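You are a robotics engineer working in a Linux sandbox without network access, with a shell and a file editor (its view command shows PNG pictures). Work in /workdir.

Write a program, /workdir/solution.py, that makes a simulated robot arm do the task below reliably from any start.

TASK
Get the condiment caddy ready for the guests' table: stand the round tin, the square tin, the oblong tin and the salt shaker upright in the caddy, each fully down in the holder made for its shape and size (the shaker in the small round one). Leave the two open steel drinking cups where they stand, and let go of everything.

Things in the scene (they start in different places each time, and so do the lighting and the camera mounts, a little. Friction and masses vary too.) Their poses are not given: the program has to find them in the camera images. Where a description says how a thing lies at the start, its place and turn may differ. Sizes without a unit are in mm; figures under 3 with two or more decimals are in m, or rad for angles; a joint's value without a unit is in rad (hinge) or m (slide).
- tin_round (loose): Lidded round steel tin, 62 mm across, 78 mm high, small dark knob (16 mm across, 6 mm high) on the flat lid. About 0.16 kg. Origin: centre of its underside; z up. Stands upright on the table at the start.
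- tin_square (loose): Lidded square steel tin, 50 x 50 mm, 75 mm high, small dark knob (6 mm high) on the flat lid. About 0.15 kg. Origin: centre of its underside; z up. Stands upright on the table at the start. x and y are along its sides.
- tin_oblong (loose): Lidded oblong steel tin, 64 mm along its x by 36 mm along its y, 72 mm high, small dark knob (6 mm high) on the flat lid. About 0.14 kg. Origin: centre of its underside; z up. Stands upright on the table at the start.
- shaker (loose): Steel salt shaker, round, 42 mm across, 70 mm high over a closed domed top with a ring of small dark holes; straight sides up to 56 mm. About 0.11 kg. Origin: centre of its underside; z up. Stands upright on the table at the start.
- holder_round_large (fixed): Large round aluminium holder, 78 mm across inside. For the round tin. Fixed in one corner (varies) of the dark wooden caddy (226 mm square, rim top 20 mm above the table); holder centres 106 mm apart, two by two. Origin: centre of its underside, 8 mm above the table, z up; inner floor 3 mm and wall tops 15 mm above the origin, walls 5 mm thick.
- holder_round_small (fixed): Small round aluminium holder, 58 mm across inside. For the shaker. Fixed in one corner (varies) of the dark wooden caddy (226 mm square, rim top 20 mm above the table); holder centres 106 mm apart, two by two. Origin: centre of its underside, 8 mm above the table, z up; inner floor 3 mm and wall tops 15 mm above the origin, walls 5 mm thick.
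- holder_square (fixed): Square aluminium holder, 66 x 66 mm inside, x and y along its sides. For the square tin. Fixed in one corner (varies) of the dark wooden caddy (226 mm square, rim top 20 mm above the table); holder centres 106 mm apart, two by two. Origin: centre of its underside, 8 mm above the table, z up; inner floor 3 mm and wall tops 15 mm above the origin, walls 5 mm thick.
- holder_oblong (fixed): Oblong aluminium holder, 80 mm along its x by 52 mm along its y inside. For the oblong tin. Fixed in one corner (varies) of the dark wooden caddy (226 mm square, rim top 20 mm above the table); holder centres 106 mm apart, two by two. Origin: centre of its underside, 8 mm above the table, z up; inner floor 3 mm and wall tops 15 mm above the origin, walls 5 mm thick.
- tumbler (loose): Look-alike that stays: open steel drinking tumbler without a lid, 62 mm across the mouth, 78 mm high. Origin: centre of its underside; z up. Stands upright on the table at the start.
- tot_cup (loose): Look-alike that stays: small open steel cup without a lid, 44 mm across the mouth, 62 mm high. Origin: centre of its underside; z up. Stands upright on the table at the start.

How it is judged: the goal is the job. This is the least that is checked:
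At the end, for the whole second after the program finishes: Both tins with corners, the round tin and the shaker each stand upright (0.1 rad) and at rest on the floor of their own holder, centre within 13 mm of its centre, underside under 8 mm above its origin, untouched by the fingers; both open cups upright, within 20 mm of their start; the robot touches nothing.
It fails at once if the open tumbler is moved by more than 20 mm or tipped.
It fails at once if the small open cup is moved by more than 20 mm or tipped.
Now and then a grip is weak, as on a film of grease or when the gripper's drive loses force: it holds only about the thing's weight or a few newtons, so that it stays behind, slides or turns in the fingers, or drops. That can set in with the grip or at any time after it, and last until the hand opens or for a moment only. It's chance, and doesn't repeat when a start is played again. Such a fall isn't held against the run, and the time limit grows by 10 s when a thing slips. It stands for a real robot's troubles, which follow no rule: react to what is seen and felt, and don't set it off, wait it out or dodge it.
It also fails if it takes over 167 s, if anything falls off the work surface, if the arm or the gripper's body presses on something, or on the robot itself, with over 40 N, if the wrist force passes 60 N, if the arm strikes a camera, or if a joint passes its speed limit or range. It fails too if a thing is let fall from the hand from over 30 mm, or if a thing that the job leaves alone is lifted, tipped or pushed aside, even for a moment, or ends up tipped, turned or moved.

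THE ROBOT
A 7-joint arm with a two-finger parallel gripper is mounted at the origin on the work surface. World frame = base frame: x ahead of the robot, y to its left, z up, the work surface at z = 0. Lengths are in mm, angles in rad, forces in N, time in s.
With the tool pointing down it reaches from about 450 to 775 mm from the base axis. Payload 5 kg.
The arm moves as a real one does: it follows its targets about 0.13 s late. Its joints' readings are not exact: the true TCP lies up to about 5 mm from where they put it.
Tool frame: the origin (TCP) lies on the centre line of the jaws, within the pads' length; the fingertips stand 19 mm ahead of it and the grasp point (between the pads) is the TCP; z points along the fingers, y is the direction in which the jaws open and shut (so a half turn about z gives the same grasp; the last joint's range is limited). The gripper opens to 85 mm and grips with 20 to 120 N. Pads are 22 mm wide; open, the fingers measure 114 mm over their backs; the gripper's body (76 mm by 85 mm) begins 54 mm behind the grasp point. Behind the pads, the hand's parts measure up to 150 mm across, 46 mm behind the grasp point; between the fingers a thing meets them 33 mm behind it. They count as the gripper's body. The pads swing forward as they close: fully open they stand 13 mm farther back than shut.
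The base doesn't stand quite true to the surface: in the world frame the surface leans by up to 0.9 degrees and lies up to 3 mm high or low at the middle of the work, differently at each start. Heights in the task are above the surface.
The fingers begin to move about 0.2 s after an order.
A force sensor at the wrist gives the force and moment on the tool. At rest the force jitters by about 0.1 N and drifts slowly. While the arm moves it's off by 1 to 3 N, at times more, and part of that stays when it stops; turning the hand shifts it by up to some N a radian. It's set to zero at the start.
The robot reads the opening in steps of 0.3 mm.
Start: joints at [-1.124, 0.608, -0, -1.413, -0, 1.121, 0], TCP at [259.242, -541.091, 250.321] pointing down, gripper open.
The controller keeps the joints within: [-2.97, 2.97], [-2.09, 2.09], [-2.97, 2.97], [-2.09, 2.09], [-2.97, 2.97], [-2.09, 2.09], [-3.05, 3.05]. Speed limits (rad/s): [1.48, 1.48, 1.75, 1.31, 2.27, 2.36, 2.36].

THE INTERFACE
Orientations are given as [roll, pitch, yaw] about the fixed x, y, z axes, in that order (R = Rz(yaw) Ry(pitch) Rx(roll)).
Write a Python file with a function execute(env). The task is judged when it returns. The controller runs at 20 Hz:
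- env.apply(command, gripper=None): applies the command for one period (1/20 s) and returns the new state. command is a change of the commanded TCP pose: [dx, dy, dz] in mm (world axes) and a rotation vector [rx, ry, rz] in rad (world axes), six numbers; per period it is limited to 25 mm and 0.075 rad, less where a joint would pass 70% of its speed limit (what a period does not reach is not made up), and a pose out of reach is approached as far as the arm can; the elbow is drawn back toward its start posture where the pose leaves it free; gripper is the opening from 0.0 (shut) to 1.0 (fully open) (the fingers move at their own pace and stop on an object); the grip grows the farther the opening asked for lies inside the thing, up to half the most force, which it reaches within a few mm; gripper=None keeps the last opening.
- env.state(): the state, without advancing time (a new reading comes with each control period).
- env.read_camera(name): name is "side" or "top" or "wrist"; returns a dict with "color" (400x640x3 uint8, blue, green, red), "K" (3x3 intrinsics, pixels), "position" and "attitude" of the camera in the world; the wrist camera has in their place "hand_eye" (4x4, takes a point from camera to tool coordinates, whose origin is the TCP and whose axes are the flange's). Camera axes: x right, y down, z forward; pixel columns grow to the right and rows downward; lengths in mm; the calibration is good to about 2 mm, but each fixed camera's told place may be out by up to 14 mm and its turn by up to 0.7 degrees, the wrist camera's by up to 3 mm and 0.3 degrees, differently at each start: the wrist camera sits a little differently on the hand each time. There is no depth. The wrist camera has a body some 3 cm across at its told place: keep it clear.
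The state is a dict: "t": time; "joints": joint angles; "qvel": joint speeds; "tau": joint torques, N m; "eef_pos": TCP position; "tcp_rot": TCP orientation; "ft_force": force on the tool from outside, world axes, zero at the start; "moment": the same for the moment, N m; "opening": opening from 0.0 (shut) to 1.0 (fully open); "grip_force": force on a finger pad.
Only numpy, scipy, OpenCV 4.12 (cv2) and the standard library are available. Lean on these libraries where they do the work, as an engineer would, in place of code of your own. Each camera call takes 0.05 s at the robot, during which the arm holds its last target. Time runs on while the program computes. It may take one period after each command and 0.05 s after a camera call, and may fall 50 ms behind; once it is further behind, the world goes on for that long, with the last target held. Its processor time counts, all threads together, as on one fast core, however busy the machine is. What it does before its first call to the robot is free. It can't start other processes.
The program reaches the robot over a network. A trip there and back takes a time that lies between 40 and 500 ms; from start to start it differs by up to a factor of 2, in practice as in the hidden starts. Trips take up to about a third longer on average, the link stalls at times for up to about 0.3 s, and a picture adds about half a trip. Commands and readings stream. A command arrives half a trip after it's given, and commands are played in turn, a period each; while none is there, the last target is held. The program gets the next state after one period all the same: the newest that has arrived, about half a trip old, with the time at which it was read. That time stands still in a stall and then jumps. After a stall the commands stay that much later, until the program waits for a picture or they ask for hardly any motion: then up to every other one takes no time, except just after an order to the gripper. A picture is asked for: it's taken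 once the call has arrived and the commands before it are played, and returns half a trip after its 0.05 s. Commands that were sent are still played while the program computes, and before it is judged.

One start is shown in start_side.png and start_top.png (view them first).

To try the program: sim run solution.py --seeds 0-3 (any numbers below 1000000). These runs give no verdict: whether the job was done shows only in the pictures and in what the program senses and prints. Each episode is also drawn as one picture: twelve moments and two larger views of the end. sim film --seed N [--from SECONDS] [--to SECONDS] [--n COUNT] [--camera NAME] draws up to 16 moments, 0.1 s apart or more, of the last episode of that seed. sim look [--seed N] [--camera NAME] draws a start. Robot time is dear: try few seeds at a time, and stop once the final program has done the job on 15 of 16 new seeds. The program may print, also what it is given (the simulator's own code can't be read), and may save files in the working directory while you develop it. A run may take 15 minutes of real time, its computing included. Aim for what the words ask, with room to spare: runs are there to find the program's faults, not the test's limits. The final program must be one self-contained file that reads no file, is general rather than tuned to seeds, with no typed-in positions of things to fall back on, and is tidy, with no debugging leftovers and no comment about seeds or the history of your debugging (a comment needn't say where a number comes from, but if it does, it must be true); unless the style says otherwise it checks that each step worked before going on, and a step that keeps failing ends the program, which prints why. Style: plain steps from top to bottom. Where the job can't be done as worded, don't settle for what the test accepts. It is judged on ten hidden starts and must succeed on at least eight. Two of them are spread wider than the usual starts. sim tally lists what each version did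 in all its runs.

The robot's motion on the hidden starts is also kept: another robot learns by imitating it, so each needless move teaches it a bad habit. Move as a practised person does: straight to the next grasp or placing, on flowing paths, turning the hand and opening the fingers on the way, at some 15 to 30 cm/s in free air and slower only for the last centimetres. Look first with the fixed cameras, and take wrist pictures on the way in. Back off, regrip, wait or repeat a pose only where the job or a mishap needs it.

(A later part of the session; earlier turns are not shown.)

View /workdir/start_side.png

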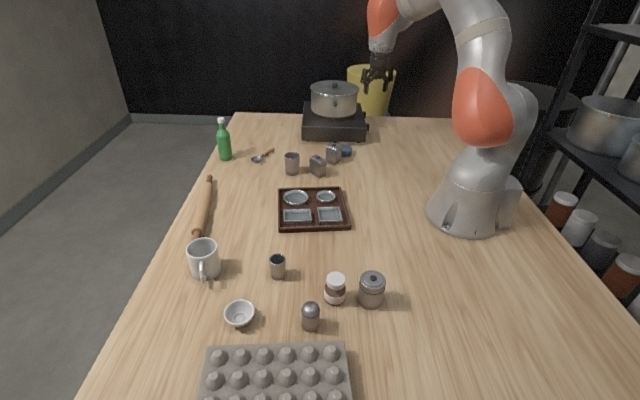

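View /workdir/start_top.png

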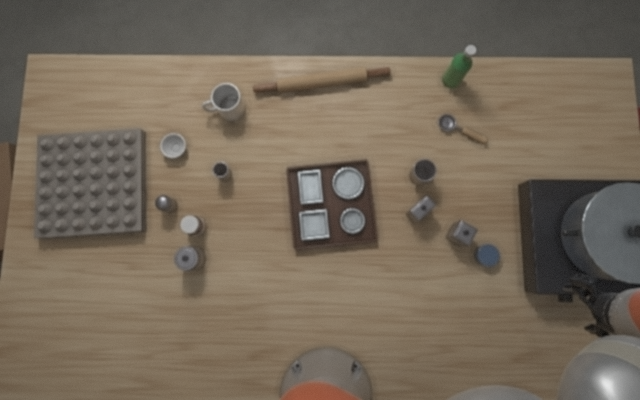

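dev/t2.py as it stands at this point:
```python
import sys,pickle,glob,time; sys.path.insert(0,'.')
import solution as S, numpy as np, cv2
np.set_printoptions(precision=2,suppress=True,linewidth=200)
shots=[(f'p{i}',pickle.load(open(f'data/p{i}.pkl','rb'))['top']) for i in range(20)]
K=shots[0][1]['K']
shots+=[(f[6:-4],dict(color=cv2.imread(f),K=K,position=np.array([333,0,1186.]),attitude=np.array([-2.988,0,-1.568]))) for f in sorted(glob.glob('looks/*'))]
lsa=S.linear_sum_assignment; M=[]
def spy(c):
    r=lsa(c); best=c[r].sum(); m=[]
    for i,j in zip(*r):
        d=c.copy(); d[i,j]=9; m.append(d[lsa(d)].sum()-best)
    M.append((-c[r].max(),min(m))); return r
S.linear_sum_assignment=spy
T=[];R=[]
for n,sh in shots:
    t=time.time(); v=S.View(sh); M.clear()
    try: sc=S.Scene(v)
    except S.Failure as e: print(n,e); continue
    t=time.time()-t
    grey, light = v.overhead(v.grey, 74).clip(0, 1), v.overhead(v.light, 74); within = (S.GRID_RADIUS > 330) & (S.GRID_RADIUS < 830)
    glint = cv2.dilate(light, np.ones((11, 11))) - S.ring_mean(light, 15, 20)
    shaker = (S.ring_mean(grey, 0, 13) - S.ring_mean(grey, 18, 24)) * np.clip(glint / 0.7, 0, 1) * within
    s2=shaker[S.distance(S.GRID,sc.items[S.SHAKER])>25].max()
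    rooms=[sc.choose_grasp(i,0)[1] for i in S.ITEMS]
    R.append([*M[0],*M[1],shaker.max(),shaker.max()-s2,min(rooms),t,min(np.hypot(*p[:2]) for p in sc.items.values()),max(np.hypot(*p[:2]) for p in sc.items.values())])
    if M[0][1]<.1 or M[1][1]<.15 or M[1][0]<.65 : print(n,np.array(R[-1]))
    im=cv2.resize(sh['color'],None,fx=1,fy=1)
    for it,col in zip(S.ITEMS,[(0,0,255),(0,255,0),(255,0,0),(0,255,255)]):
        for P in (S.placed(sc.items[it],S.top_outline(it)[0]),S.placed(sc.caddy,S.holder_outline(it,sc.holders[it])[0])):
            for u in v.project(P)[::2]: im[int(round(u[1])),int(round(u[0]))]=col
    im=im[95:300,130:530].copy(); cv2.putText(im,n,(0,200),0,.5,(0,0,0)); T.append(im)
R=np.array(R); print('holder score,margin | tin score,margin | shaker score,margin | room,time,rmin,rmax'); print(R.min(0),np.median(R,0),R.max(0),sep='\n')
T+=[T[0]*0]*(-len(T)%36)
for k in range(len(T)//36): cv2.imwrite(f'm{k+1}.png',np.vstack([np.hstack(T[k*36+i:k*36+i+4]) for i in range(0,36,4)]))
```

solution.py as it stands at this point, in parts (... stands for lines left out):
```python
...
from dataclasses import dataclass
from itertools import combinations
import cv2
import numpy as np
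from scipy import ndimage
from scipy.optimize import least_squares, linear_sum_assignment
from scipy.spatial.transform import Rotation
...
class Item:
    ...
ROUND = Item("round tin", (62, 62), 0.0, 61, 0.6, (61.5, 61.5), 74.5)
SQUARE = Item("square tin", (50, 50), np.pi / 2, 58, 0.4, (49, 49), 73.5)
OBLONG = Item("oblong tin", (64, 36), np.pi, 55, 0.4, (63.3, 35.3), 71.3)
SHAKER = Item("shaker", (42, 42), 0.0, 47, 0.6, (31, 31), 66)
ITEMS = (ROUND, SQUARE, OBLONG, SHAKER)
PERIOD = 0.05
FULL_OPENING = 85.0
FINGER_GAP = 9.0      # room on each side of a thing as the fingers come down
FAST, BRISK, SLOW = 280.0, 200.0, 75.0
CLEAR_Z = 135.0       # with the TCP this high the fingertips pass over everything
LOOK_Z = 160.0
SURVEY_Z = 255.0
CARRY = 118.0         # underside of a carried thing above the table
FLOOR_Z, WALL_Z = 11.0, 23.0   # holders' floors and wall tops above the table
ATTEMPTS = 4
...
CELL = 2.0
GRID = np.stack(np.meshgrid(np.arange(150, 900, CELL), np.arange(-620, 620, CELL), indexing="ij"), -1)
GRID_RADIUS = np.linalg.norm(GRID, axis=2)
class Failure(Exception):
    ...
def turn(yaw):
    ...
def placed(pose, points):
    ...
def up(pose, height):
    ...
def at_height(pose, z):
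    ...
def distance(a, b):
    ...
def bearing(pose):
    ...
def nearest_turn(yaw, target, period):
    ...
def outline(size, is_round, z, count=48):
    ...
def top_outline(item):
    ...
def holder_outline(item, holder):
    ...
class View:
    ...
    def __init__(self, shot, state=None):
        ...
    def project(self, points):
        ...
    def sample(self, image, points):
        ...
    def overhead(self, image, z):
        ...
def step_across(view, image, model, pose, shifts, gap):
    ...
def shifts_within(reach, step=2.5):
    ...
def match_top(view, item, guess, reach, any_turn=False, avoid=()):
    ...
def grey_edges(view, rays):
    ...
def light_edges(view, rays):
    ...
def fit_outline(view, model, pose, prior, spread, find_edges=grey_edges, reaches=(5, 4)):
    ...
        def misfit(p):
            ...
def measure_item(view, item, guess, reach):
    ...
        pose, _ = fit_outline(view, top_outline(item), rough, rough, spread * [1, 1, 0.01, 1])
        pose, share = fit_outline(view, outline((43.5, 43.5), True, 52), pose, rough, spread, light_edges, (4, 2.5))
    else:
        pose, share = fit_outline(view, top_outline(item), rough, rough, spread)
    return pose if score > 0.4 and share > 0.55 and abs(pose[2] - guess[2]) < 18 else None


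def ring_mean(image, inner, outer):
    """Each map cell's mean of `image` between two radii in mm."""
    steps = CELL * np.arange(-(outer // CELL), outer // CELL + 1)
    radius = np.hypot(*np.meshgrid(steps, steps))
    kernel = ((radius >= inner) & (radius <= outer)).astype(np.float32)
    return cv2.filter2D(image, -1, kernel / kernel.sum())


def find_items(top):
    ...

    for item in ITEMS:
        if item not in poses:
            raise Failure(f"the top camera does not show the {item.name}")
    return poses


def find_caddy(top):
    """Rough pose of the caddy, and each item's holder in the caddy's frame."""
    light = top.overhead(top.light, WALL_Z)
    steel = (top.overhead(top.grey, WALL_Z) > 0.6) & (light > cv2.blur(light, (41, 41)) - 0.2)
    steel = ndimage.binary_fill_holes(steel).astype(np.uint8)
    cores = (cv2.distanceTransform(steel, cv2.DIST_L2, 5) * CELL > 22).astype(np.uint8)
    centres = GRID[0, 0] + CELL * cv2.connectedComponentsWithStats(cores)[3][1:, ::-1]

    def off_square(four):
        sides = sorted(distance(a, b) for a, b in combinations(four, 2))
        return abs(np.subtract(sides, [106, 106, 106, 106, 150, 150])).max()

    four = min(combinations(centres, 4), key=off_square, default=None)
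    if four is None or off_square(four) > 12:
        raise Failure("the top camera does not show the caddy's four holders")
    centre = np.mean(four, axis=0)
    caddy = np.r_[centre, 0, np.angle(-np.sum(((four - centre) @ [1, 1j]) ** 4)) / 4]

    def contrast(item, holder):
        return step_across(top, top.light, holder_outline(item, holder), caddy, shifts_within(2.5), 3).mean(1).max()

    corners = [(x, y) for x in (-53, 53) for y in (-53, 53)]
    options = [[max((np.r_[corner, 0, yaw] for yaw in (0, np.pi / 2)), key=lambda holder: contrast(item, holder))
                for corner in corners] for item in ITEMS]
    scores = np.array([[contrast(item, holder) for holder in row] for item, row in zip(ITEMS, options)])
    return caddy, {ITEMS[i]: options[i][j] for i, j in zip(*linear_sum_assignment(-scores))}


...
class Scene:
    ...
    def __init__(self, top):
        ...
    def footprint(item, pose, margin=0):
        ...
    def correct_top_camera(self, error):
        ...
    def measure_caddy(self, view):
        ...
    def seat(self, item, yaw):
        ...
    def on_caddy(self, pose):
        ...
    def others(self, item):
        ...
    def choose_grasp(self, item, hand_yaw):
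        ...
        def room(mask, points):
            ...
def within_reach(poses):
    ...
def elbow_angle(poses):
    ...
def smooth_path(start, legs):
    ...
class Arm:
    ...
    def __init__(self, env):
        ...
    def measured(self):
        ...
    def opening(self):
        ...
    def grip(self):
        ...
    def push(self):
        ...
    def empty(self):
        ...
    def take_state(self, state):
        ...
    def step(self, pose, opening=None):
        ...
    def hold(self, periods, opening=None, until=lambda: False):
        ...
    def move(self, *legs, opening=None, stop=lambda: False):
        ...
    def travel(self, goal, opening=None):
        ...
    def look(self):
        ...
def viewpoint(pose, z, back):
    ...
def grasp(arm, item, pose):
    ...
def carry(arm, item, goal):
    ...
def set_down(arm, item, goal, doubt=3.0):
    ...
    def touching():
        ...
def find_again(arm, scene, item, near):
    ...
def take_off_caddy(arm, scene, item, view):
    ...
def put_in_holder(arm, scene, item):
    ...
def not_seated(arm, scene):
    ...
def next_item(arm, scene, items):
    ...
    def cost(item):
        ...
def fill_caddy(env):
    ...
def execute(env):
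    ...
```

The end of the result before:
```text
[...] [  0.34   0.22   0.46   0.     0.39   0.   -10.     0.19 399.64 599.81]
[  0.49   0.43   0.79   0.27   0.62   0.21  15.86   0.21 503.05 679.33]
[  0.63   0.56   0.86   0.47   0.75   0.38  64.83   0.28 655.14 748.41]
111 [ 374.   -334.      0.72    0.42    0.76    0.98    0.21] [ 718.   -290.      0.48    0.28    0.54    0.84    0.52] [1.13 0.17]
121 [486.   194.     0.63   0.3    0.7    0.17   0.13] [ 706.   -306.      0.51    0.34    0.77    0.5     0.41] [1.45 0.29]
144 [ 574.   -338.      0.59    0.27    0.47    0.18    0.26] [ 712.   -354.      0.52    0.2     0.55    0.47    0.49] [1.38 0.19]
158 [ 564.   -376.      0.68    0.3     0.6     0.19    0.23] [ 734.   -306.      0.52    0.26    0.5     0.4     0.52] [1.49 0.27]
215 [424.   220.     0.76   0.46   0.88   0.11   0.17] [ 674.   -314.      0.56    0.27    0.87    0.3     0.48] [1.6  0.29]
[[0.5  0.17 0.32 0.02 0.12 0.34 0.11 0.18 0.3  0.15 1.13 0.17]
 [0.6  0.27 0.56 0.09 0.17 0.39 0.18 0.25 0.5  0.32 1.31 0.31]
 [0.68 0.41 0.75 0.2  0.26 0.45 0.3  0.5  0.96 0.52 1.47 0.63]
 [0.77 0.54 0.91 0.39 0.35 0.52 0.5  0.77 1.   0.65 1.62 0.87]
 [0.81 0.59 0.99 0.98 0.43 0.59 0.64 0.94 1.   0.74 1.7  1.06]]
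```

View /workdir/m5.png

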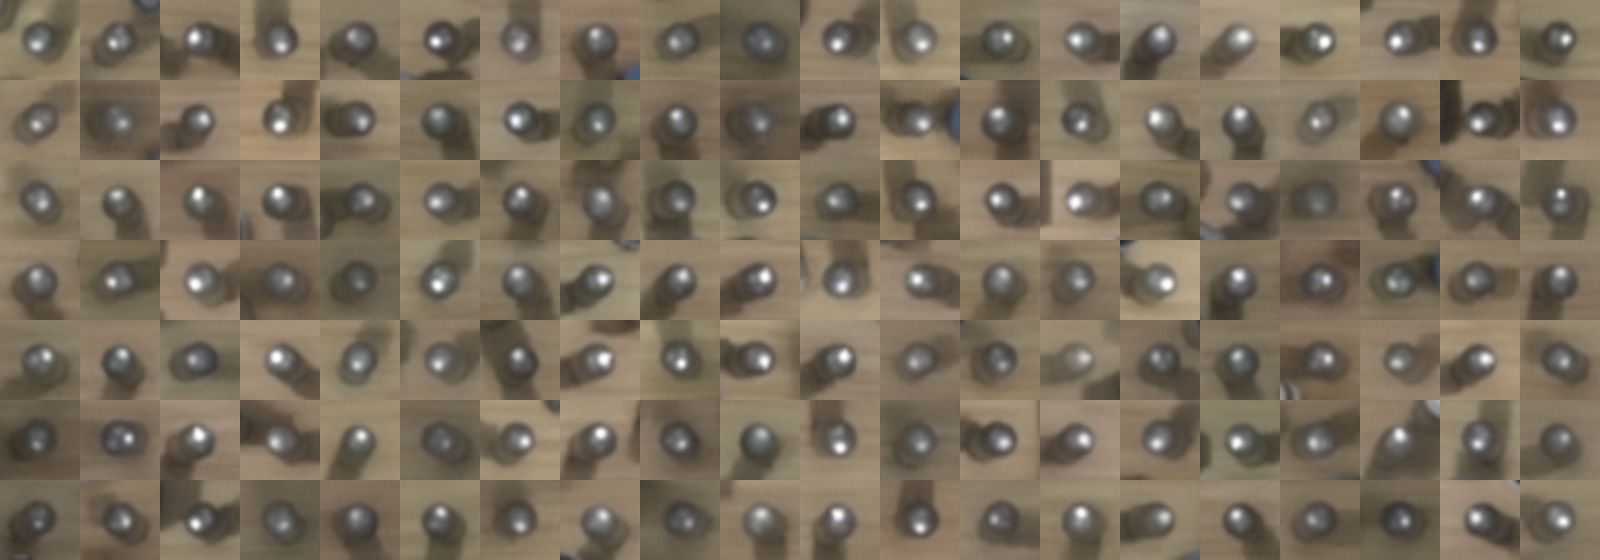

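```bash
cd /workdir; cat > dev/t6.py <<'E'
import sys,pickle,glob,time; sys.path.insert(0,'.')
import solution as S, numpy as np, cv2
np.set_printoptions(precision=2,suppress=True,linewidth=200)
K=pickle.load(open(f'data/p0.pkl','rb'))['top']['K']; T=[]
for n in '183 212 186 123 149 162 166 217'.split():
    sh=dict(color=cv2.imread(f'looks/{n}.png'),K=K,position=np.array([333,0,1186.]),attitude=np.array([-2.988,0,-1.568])); top=S.View(sh)
    grey, light = top.overhead(top.grey, 74).clip(0, 1), top.overhead(top.light, 74)
    within = (S.GRID_RADIUS > 330) & (S.GRID_RADIUS < 830)
    knob = S.ring_mean(light, 10, 15) - S.ring_mean(light, 0, 4); knob[~within | (S.ring_mean(grey, 0, 15) < 0.6)] = 0
    peaks = np.argwhere((knob > 0.2) & (knob == cv2.dilate(knob, np.ones((11, 11)))))
    peaks = sorted(map(tuple, peaks), key=lambda cell: -knob[cell])[:6]; row=[]
    for c in peaks:
        sc=[S.match_top(top,t,np.r_[S.GRID[c],0,0],5,True) for t in S.ITEMS[:3]]
        print(n,S.GRID[c],'%.2f'%knob[c],np.array([s[1] for s in sc]),max(sc,key=lambda s:s[1])[0][:2]-S.GRID[c])
        g=cv2.applyColorMap(np.clip(top.overhead(top.grey,74)*140+40,0,255).astype(np.uint8),cv2.COLORMAP_JET); l=cv2.cvtColor(np.exp(light).clip(0,255).astype(np.uint8),8)
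        row+=[cv2.resize(cv2.getRectSubPix(x,(56,56),(float(c[1]),float(c[0]))),(140,140)) for x in (l,g)]
    row+=[row[0]*0]*(12-len(row)); T.append(np.hstack(row))
cv2.imwrite('m5.png',np.vstack(T))
E
python3 dev/t6.py
```

View /workdir/m5.png

```text
183 [526. 618.] 0.43 [0.3  0.3  0.32] [ 1.25 -1.25]
183 [580. 534.] 0.39 [0.37 0.41 0.4 ] [ 0.   -1.25]
183 [580. 360.] 0.39 [0.56 0.54 0.88] [-1.25  0.  ]
183 [430. 606.] 0.38 [0.38 0.43 0.38] [-1.25 -1.25]
183 [440. 564.] 0.38 [0.37 0.33 0.44] [ 0.   -1.25]
183 [536. 530.] 0.37 [0.36 0.43 0.36] [1.25 0.  ]
212 [500. 312.] 0.59 [0.7  0.74 0.62] [1.25 0.  ]
212 [482. 502.] 0.54 [0.43 0.43 0.47] [ 0.   -1.25]
212 [444. 494.] 0.52 [0.55 0.51 0.55] [ 0.   -1.25]
212 [486. 542.] 0.48 [0.35 0.35 0.37] [ 0.  -2.5]
212 [532. 502.] 0.48 [0.38 0.43 0.43] [-1.25 -1.25]
212 [540. 376.] 0.47 [0.36 0.39 0.41] [-2.5  0. ]
186 [ 290. -606.] 1.03 [0.49 0.51 0.5 ] [-2.5   1.25]
186 [ 264. -592.] 0.91 [0.42 0.46 0.46] [ 0.   -1.25]
186 [ 306. -620.] 0.80 [0.32 0.32 0.36] [2.5 0. ]
186 [ 530. -288.] 0.45 [0.89 0.56 0.65] [-2.5   1.25]
186 [548.  32.] 0.45 [0.42 0.46 0.47] [-1.25  0.  ]
186 [ 322. -528.] 0.44 [0.21 0.23 0.23] [0.   1.25]
123 [602.  90.] 0.73 [0.42 0.45 0.47] [0. 0.]
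123 [ 516. -372.] 0.63 [0.86 0.61 0.59] [-2.5  2.5]
123 [456. 302.] 0.57 [0.59 0.9  0.57] [ 0.   -1.25]
123 [622. 266.] 0.55 [0.53 0.53 0.57] [1.25 0.  ]
123 [610. 280.] 0.52 [0.54 0.53 0.57] [-1.25  0.  ]
123 [658.  58.] 0.48 [0.39 0.43 0.43] [0.   1.25]
149 [ 524. -430.] 0.76 [0.45 0.48 0.56] [0. 0.]
149 [ 540. -422.] 0.75 [0.43 0.47 0.5 ] [1.25 1.25]
149 [542. 316.] 0.67 [0.88 0.55 0.65] [-1.25 -1.25]
149 [ 528. -110.] 0.60 [0.39 0.39 0.43] [-1.25 -1.25]
149 [ 408. -130.] 0.58 [0.39 0.43 0.45] [1.25 1.25]
149 [586. 216.] 0.54 [0.47 0.53 0.55] [-1.25 -1.25]
162 [582. 150.] 0.53 [0.87 0.55 0.66] [-2.5  0. ]
162 [560. 386.] 0.51 [0.54 0.52 0.57] [ 0.   -1.25]
162 [542. 394.] 0.49 [0.52 0.5  0.54] [-1.25  0.  ]
162 [514. 300.] 0.48 [0.72 0.75 0.62] [-1.25  0.  ]
162 [468. 496.] 0.43 [0.47 0.46 0.54] [ 1.25 -2.5 ]
162 [466. 540.] 0.42 [0.39 0.35 0.46] [ 1.25 -1.25]
166 [546. 442.] 0.67 [0.44 0.52 0.53] [ 0.  -2.5]
166 [570. 300.] 0.59 [0.86 0.61 0.61] [-1.25 -3.75]
166 [510. 366.] 0.53 [0.58 0.85 0.54] [ 0.   -3.75]
166 [376.  62.] 0.51 [0.43 0.44 0.5 ] [ 0.   -1.25]
166 [466. -56.] 0.50 [0.4  0.42 0.41] [-1.25  0.  ]
166 [ 238. -580.] 0.48 [0.33 0.4  0.43] [0.  2.5]
217 [652. 232.] 0.51 [0.45 0.46 0.57] [-1.25  0.  ]
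217 [ 280. -612.] 0.51 [0.43 0.46 0.46] [ 0.   -1.25]
217 [600. -14.] 0.41 [0.31 0.35 0.33] [-1.25  1.25]
217 [600.  18.] 0.41 [0.28 0.3  0.35] [-1.25  0.  ]
217 [572. 290.] 0.41 [0.81 0.6  0.62] [-2.5 -2.5]
217 [ 406. -620.] 0.37 [0.32 0.33 0.34] [1.25 1.25]
```

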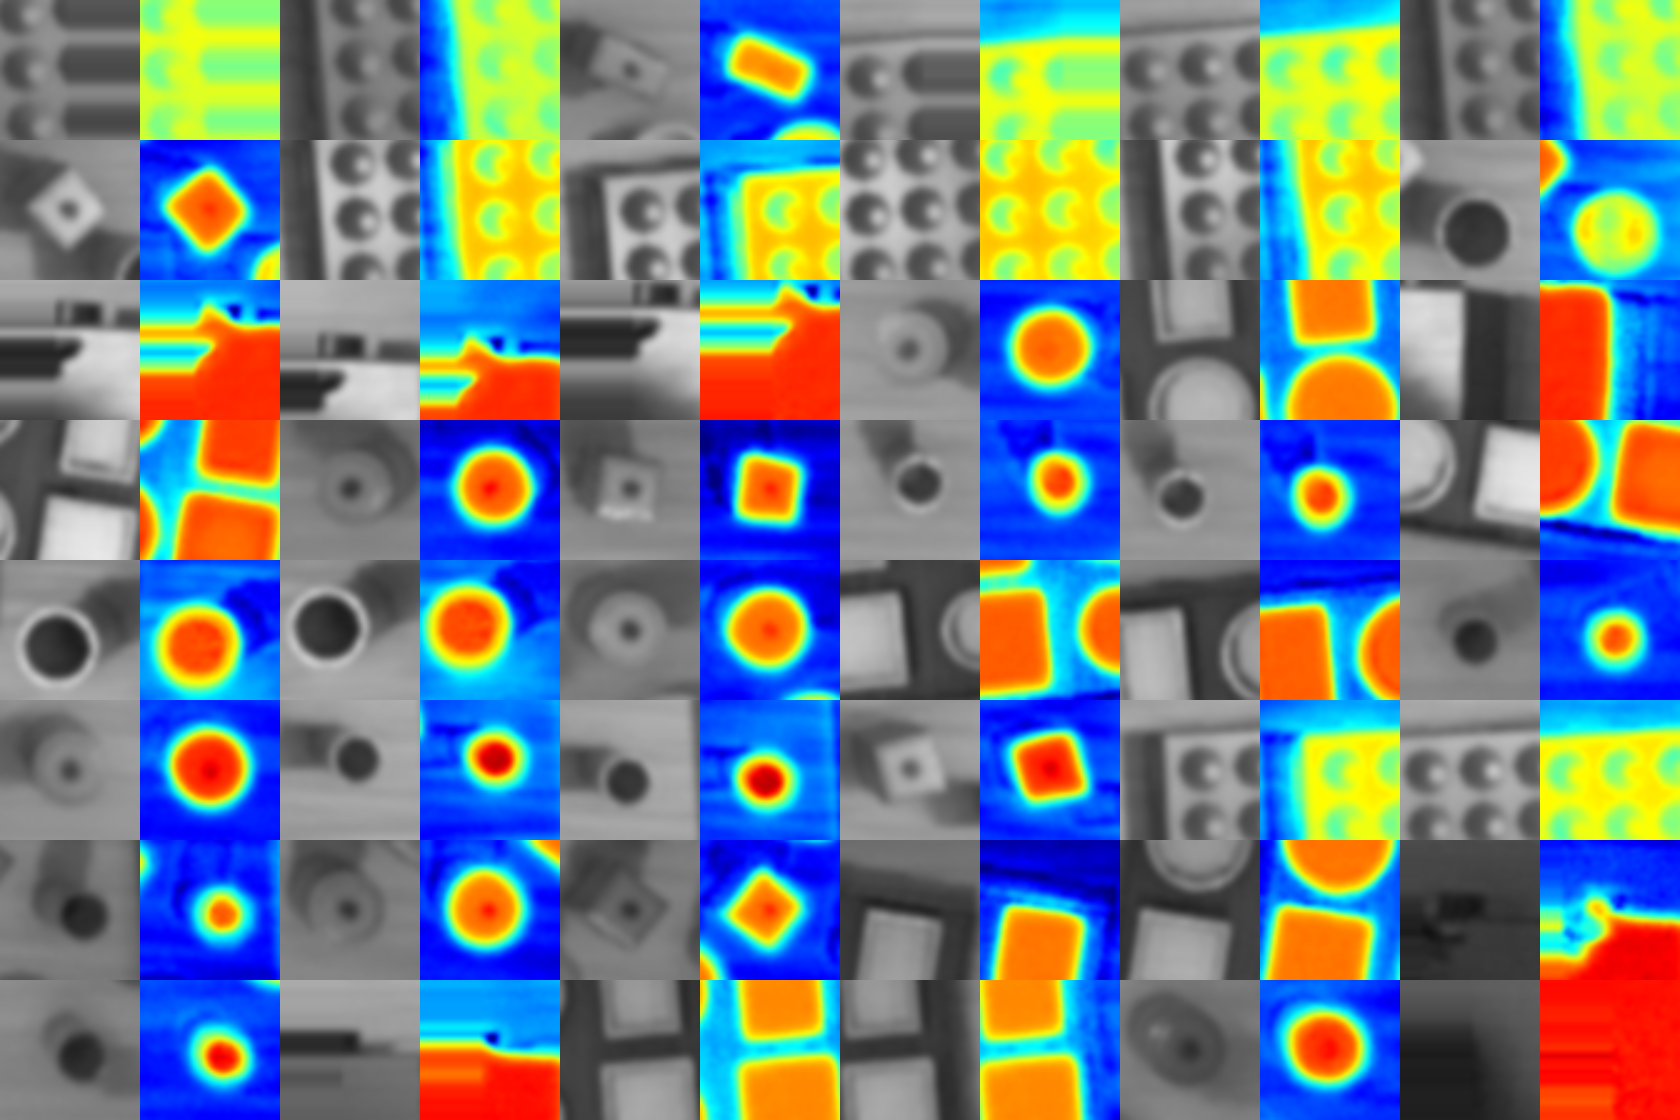

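```bash
cd /workdir; python3 - <<'E'
s=open('solution.py').read()
a=s.index('def ring_mean'); b=s.index('def find_caddy')
s=s[:a]+'''def ring(inner, outer):
    """The map cells between two radii in mm, as a filter kernel."""
    steps = CELL * np.arange(-(outer // CELL), outer // CELL + 1)
    radius = np.hypot(*np.meshgrid(steps, steps))
    return ((radius >= inner) & (radius <= outer)).astype(np.uint8)


def ring_mean(image, inner, outer):
    kernel = ring(inner, outer)
    return cv2.filter2D(image, -1, kernel / kernel.sum())


def find_items(top):
    """Rough poses of the four items from the top camera."""
    grey, light = top.overhead(top.grey, 74).clip(0, 1), top.overhead(top.light, 74)
    within = (GRID_RADIUS > 330) & (GRID_RADIUS < 830)

    # A tin is a patch of grey with a dark knob in its middle; its outline tells which.
    knob = cv2.morphologyEx(light, cv2.MORPH_BLACKHAT, ring(0, 12))
    knob *= within & (ring_mean(grey, 0, 15) - ring_mean(grey, 36, 44) > 0.35)
    peaks = np.argwhere((knob > 0.2) & (knob == cv2.dilate(knob, ring(0, 20))))
    peaks = sorted(map(tuple, peaks), key=lambda cell: -knob[cell])[:8]
    tins = (ROUND, SQUARE, OBLONG)
    matches = [[match_top(top, tin, np.r_[GRID[cell], 0, 0], 5, any_turn=True) for cell in peaks] for tin in tins]
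    scores = np.array([[score for _, score in row] for row in matches]).reshape(len(tins), -1)
    poses = {tins[i]: matches[i][j][0] for i, j in zip(*linear_sum_assignment(-scores)) if scores[i, j] > 0.5}

    # The shaker is a small grey cap, brighter in the middle (unlike a cup), with no handle (unlike a scoop).
    cap = ring_mean(grey, 0, 13) - ring_mean(grey, 19, 25)
    dome = ring_mean(light, 0, 9) - ring_mean(light, 14, 19)
    handle = cv2.dilate(grey, ring(27, 33))
    shaker = (cap + 2 * np.minimum(dome, 0.2) - 0.6 * np.minimum(handle, 0.6)) * within
    shaker *= cap == cv2.dilate(cap, ring(0, 20))
    if shaker.max() > 0.45:
        poses[SHAKER] = np.r_[GRID.reshape(-1, 2)[shaker.argmax()], 0, 0]

    for item in ITEMS:
        if item not in poses:
            raise Failure(f"the top camera does not show the {item.name}")
    return poses


'''+s[b:]
open('solution.py','w').write(s)
s=open('dev/t2.py').read()
a=s.index("    glint ="); b=s.index("    s2=")
s=s[:a]+"""    cap = S.ring_mean(grey, 0, 13) - S.ring_mean(grey, 19, 25); dome = S.ring_mean(light, 0, 9) - S.ring_mean(light, 14, 19); handle = cv2.dilate(grey, S.ring(27, 33))
    shaker = (cap + 2 * np.minimum(dome, 0.2) - 0.6 * np.minimum(handle, 0.6)) * within*(cap == cv2.dilate(cap, S.ring(0, 20)))
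"""+s[b:]
s=s.replace("M[1][0]<.65","M[1][0]<.65 or shaker.max()-s2<.22")
open('dev/t2.py','w').write(s)
E
python3 dev/t2.py
```

View /workdir/m2.png

```text
p9 [  0.54   0.46   0.71   0.25   0.68   0.13  -4.27   0.21 502.35 693.27]
100 [  0.37   0.42   0.61   0.22   0.86   0.29  16.74   0.2  561.21 701.46]
103 [  0.47   0.36   0.64   0.17   1.05   0.53  15.6    0.21 497.65 724.3 ]
121 [  0.45   0.42   0.64   0.11   0.93   0.32  24.83   0.21 523.29 635.83]
122 [  0.46   0.49   0.66   0.1    1.07   0.41  22.92   0.2  474.81 695.46]
140 [  0.51   0.42   0.73   0.14   0.99   0.45   0.     0.21 473.99 648.28]
202 [  0.49   0.47   0.57   0.17   0.89   0.36   8.22   0.21 522.27 629.09]
203 [  0.49   0.37   0.74   0.29   0.71   0.16  43.93   0.21 533.24 673.28]
212 [  0.34   0.3    0.71   0.13   0.91   0.34  21.01   0.2  571.79 634.28]
214 [  0.43   0.38   0.61   0.19   0.89   0.31  17.19   0.2  518.54 667.81]
217 [  0.5    0.39   0.56   0.12   1.08   0.49  12.86   0.23 488.25 689.94]
holder score,margin | tin score,margin | shaker score,margin | room,time,rmin,rmax
[  0.34   0.22   0.56   0.1    0.68   0.13 -10.     0.19 398.65 599.81]
[  0.49   0.43   0.79   0.29   0.94   0.4   16.43   0.21 502.99 678.72]
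[  0.63   0.56   0.86   0.51   1.2    0.64  64.83   0.24 655.14 748.41]
```

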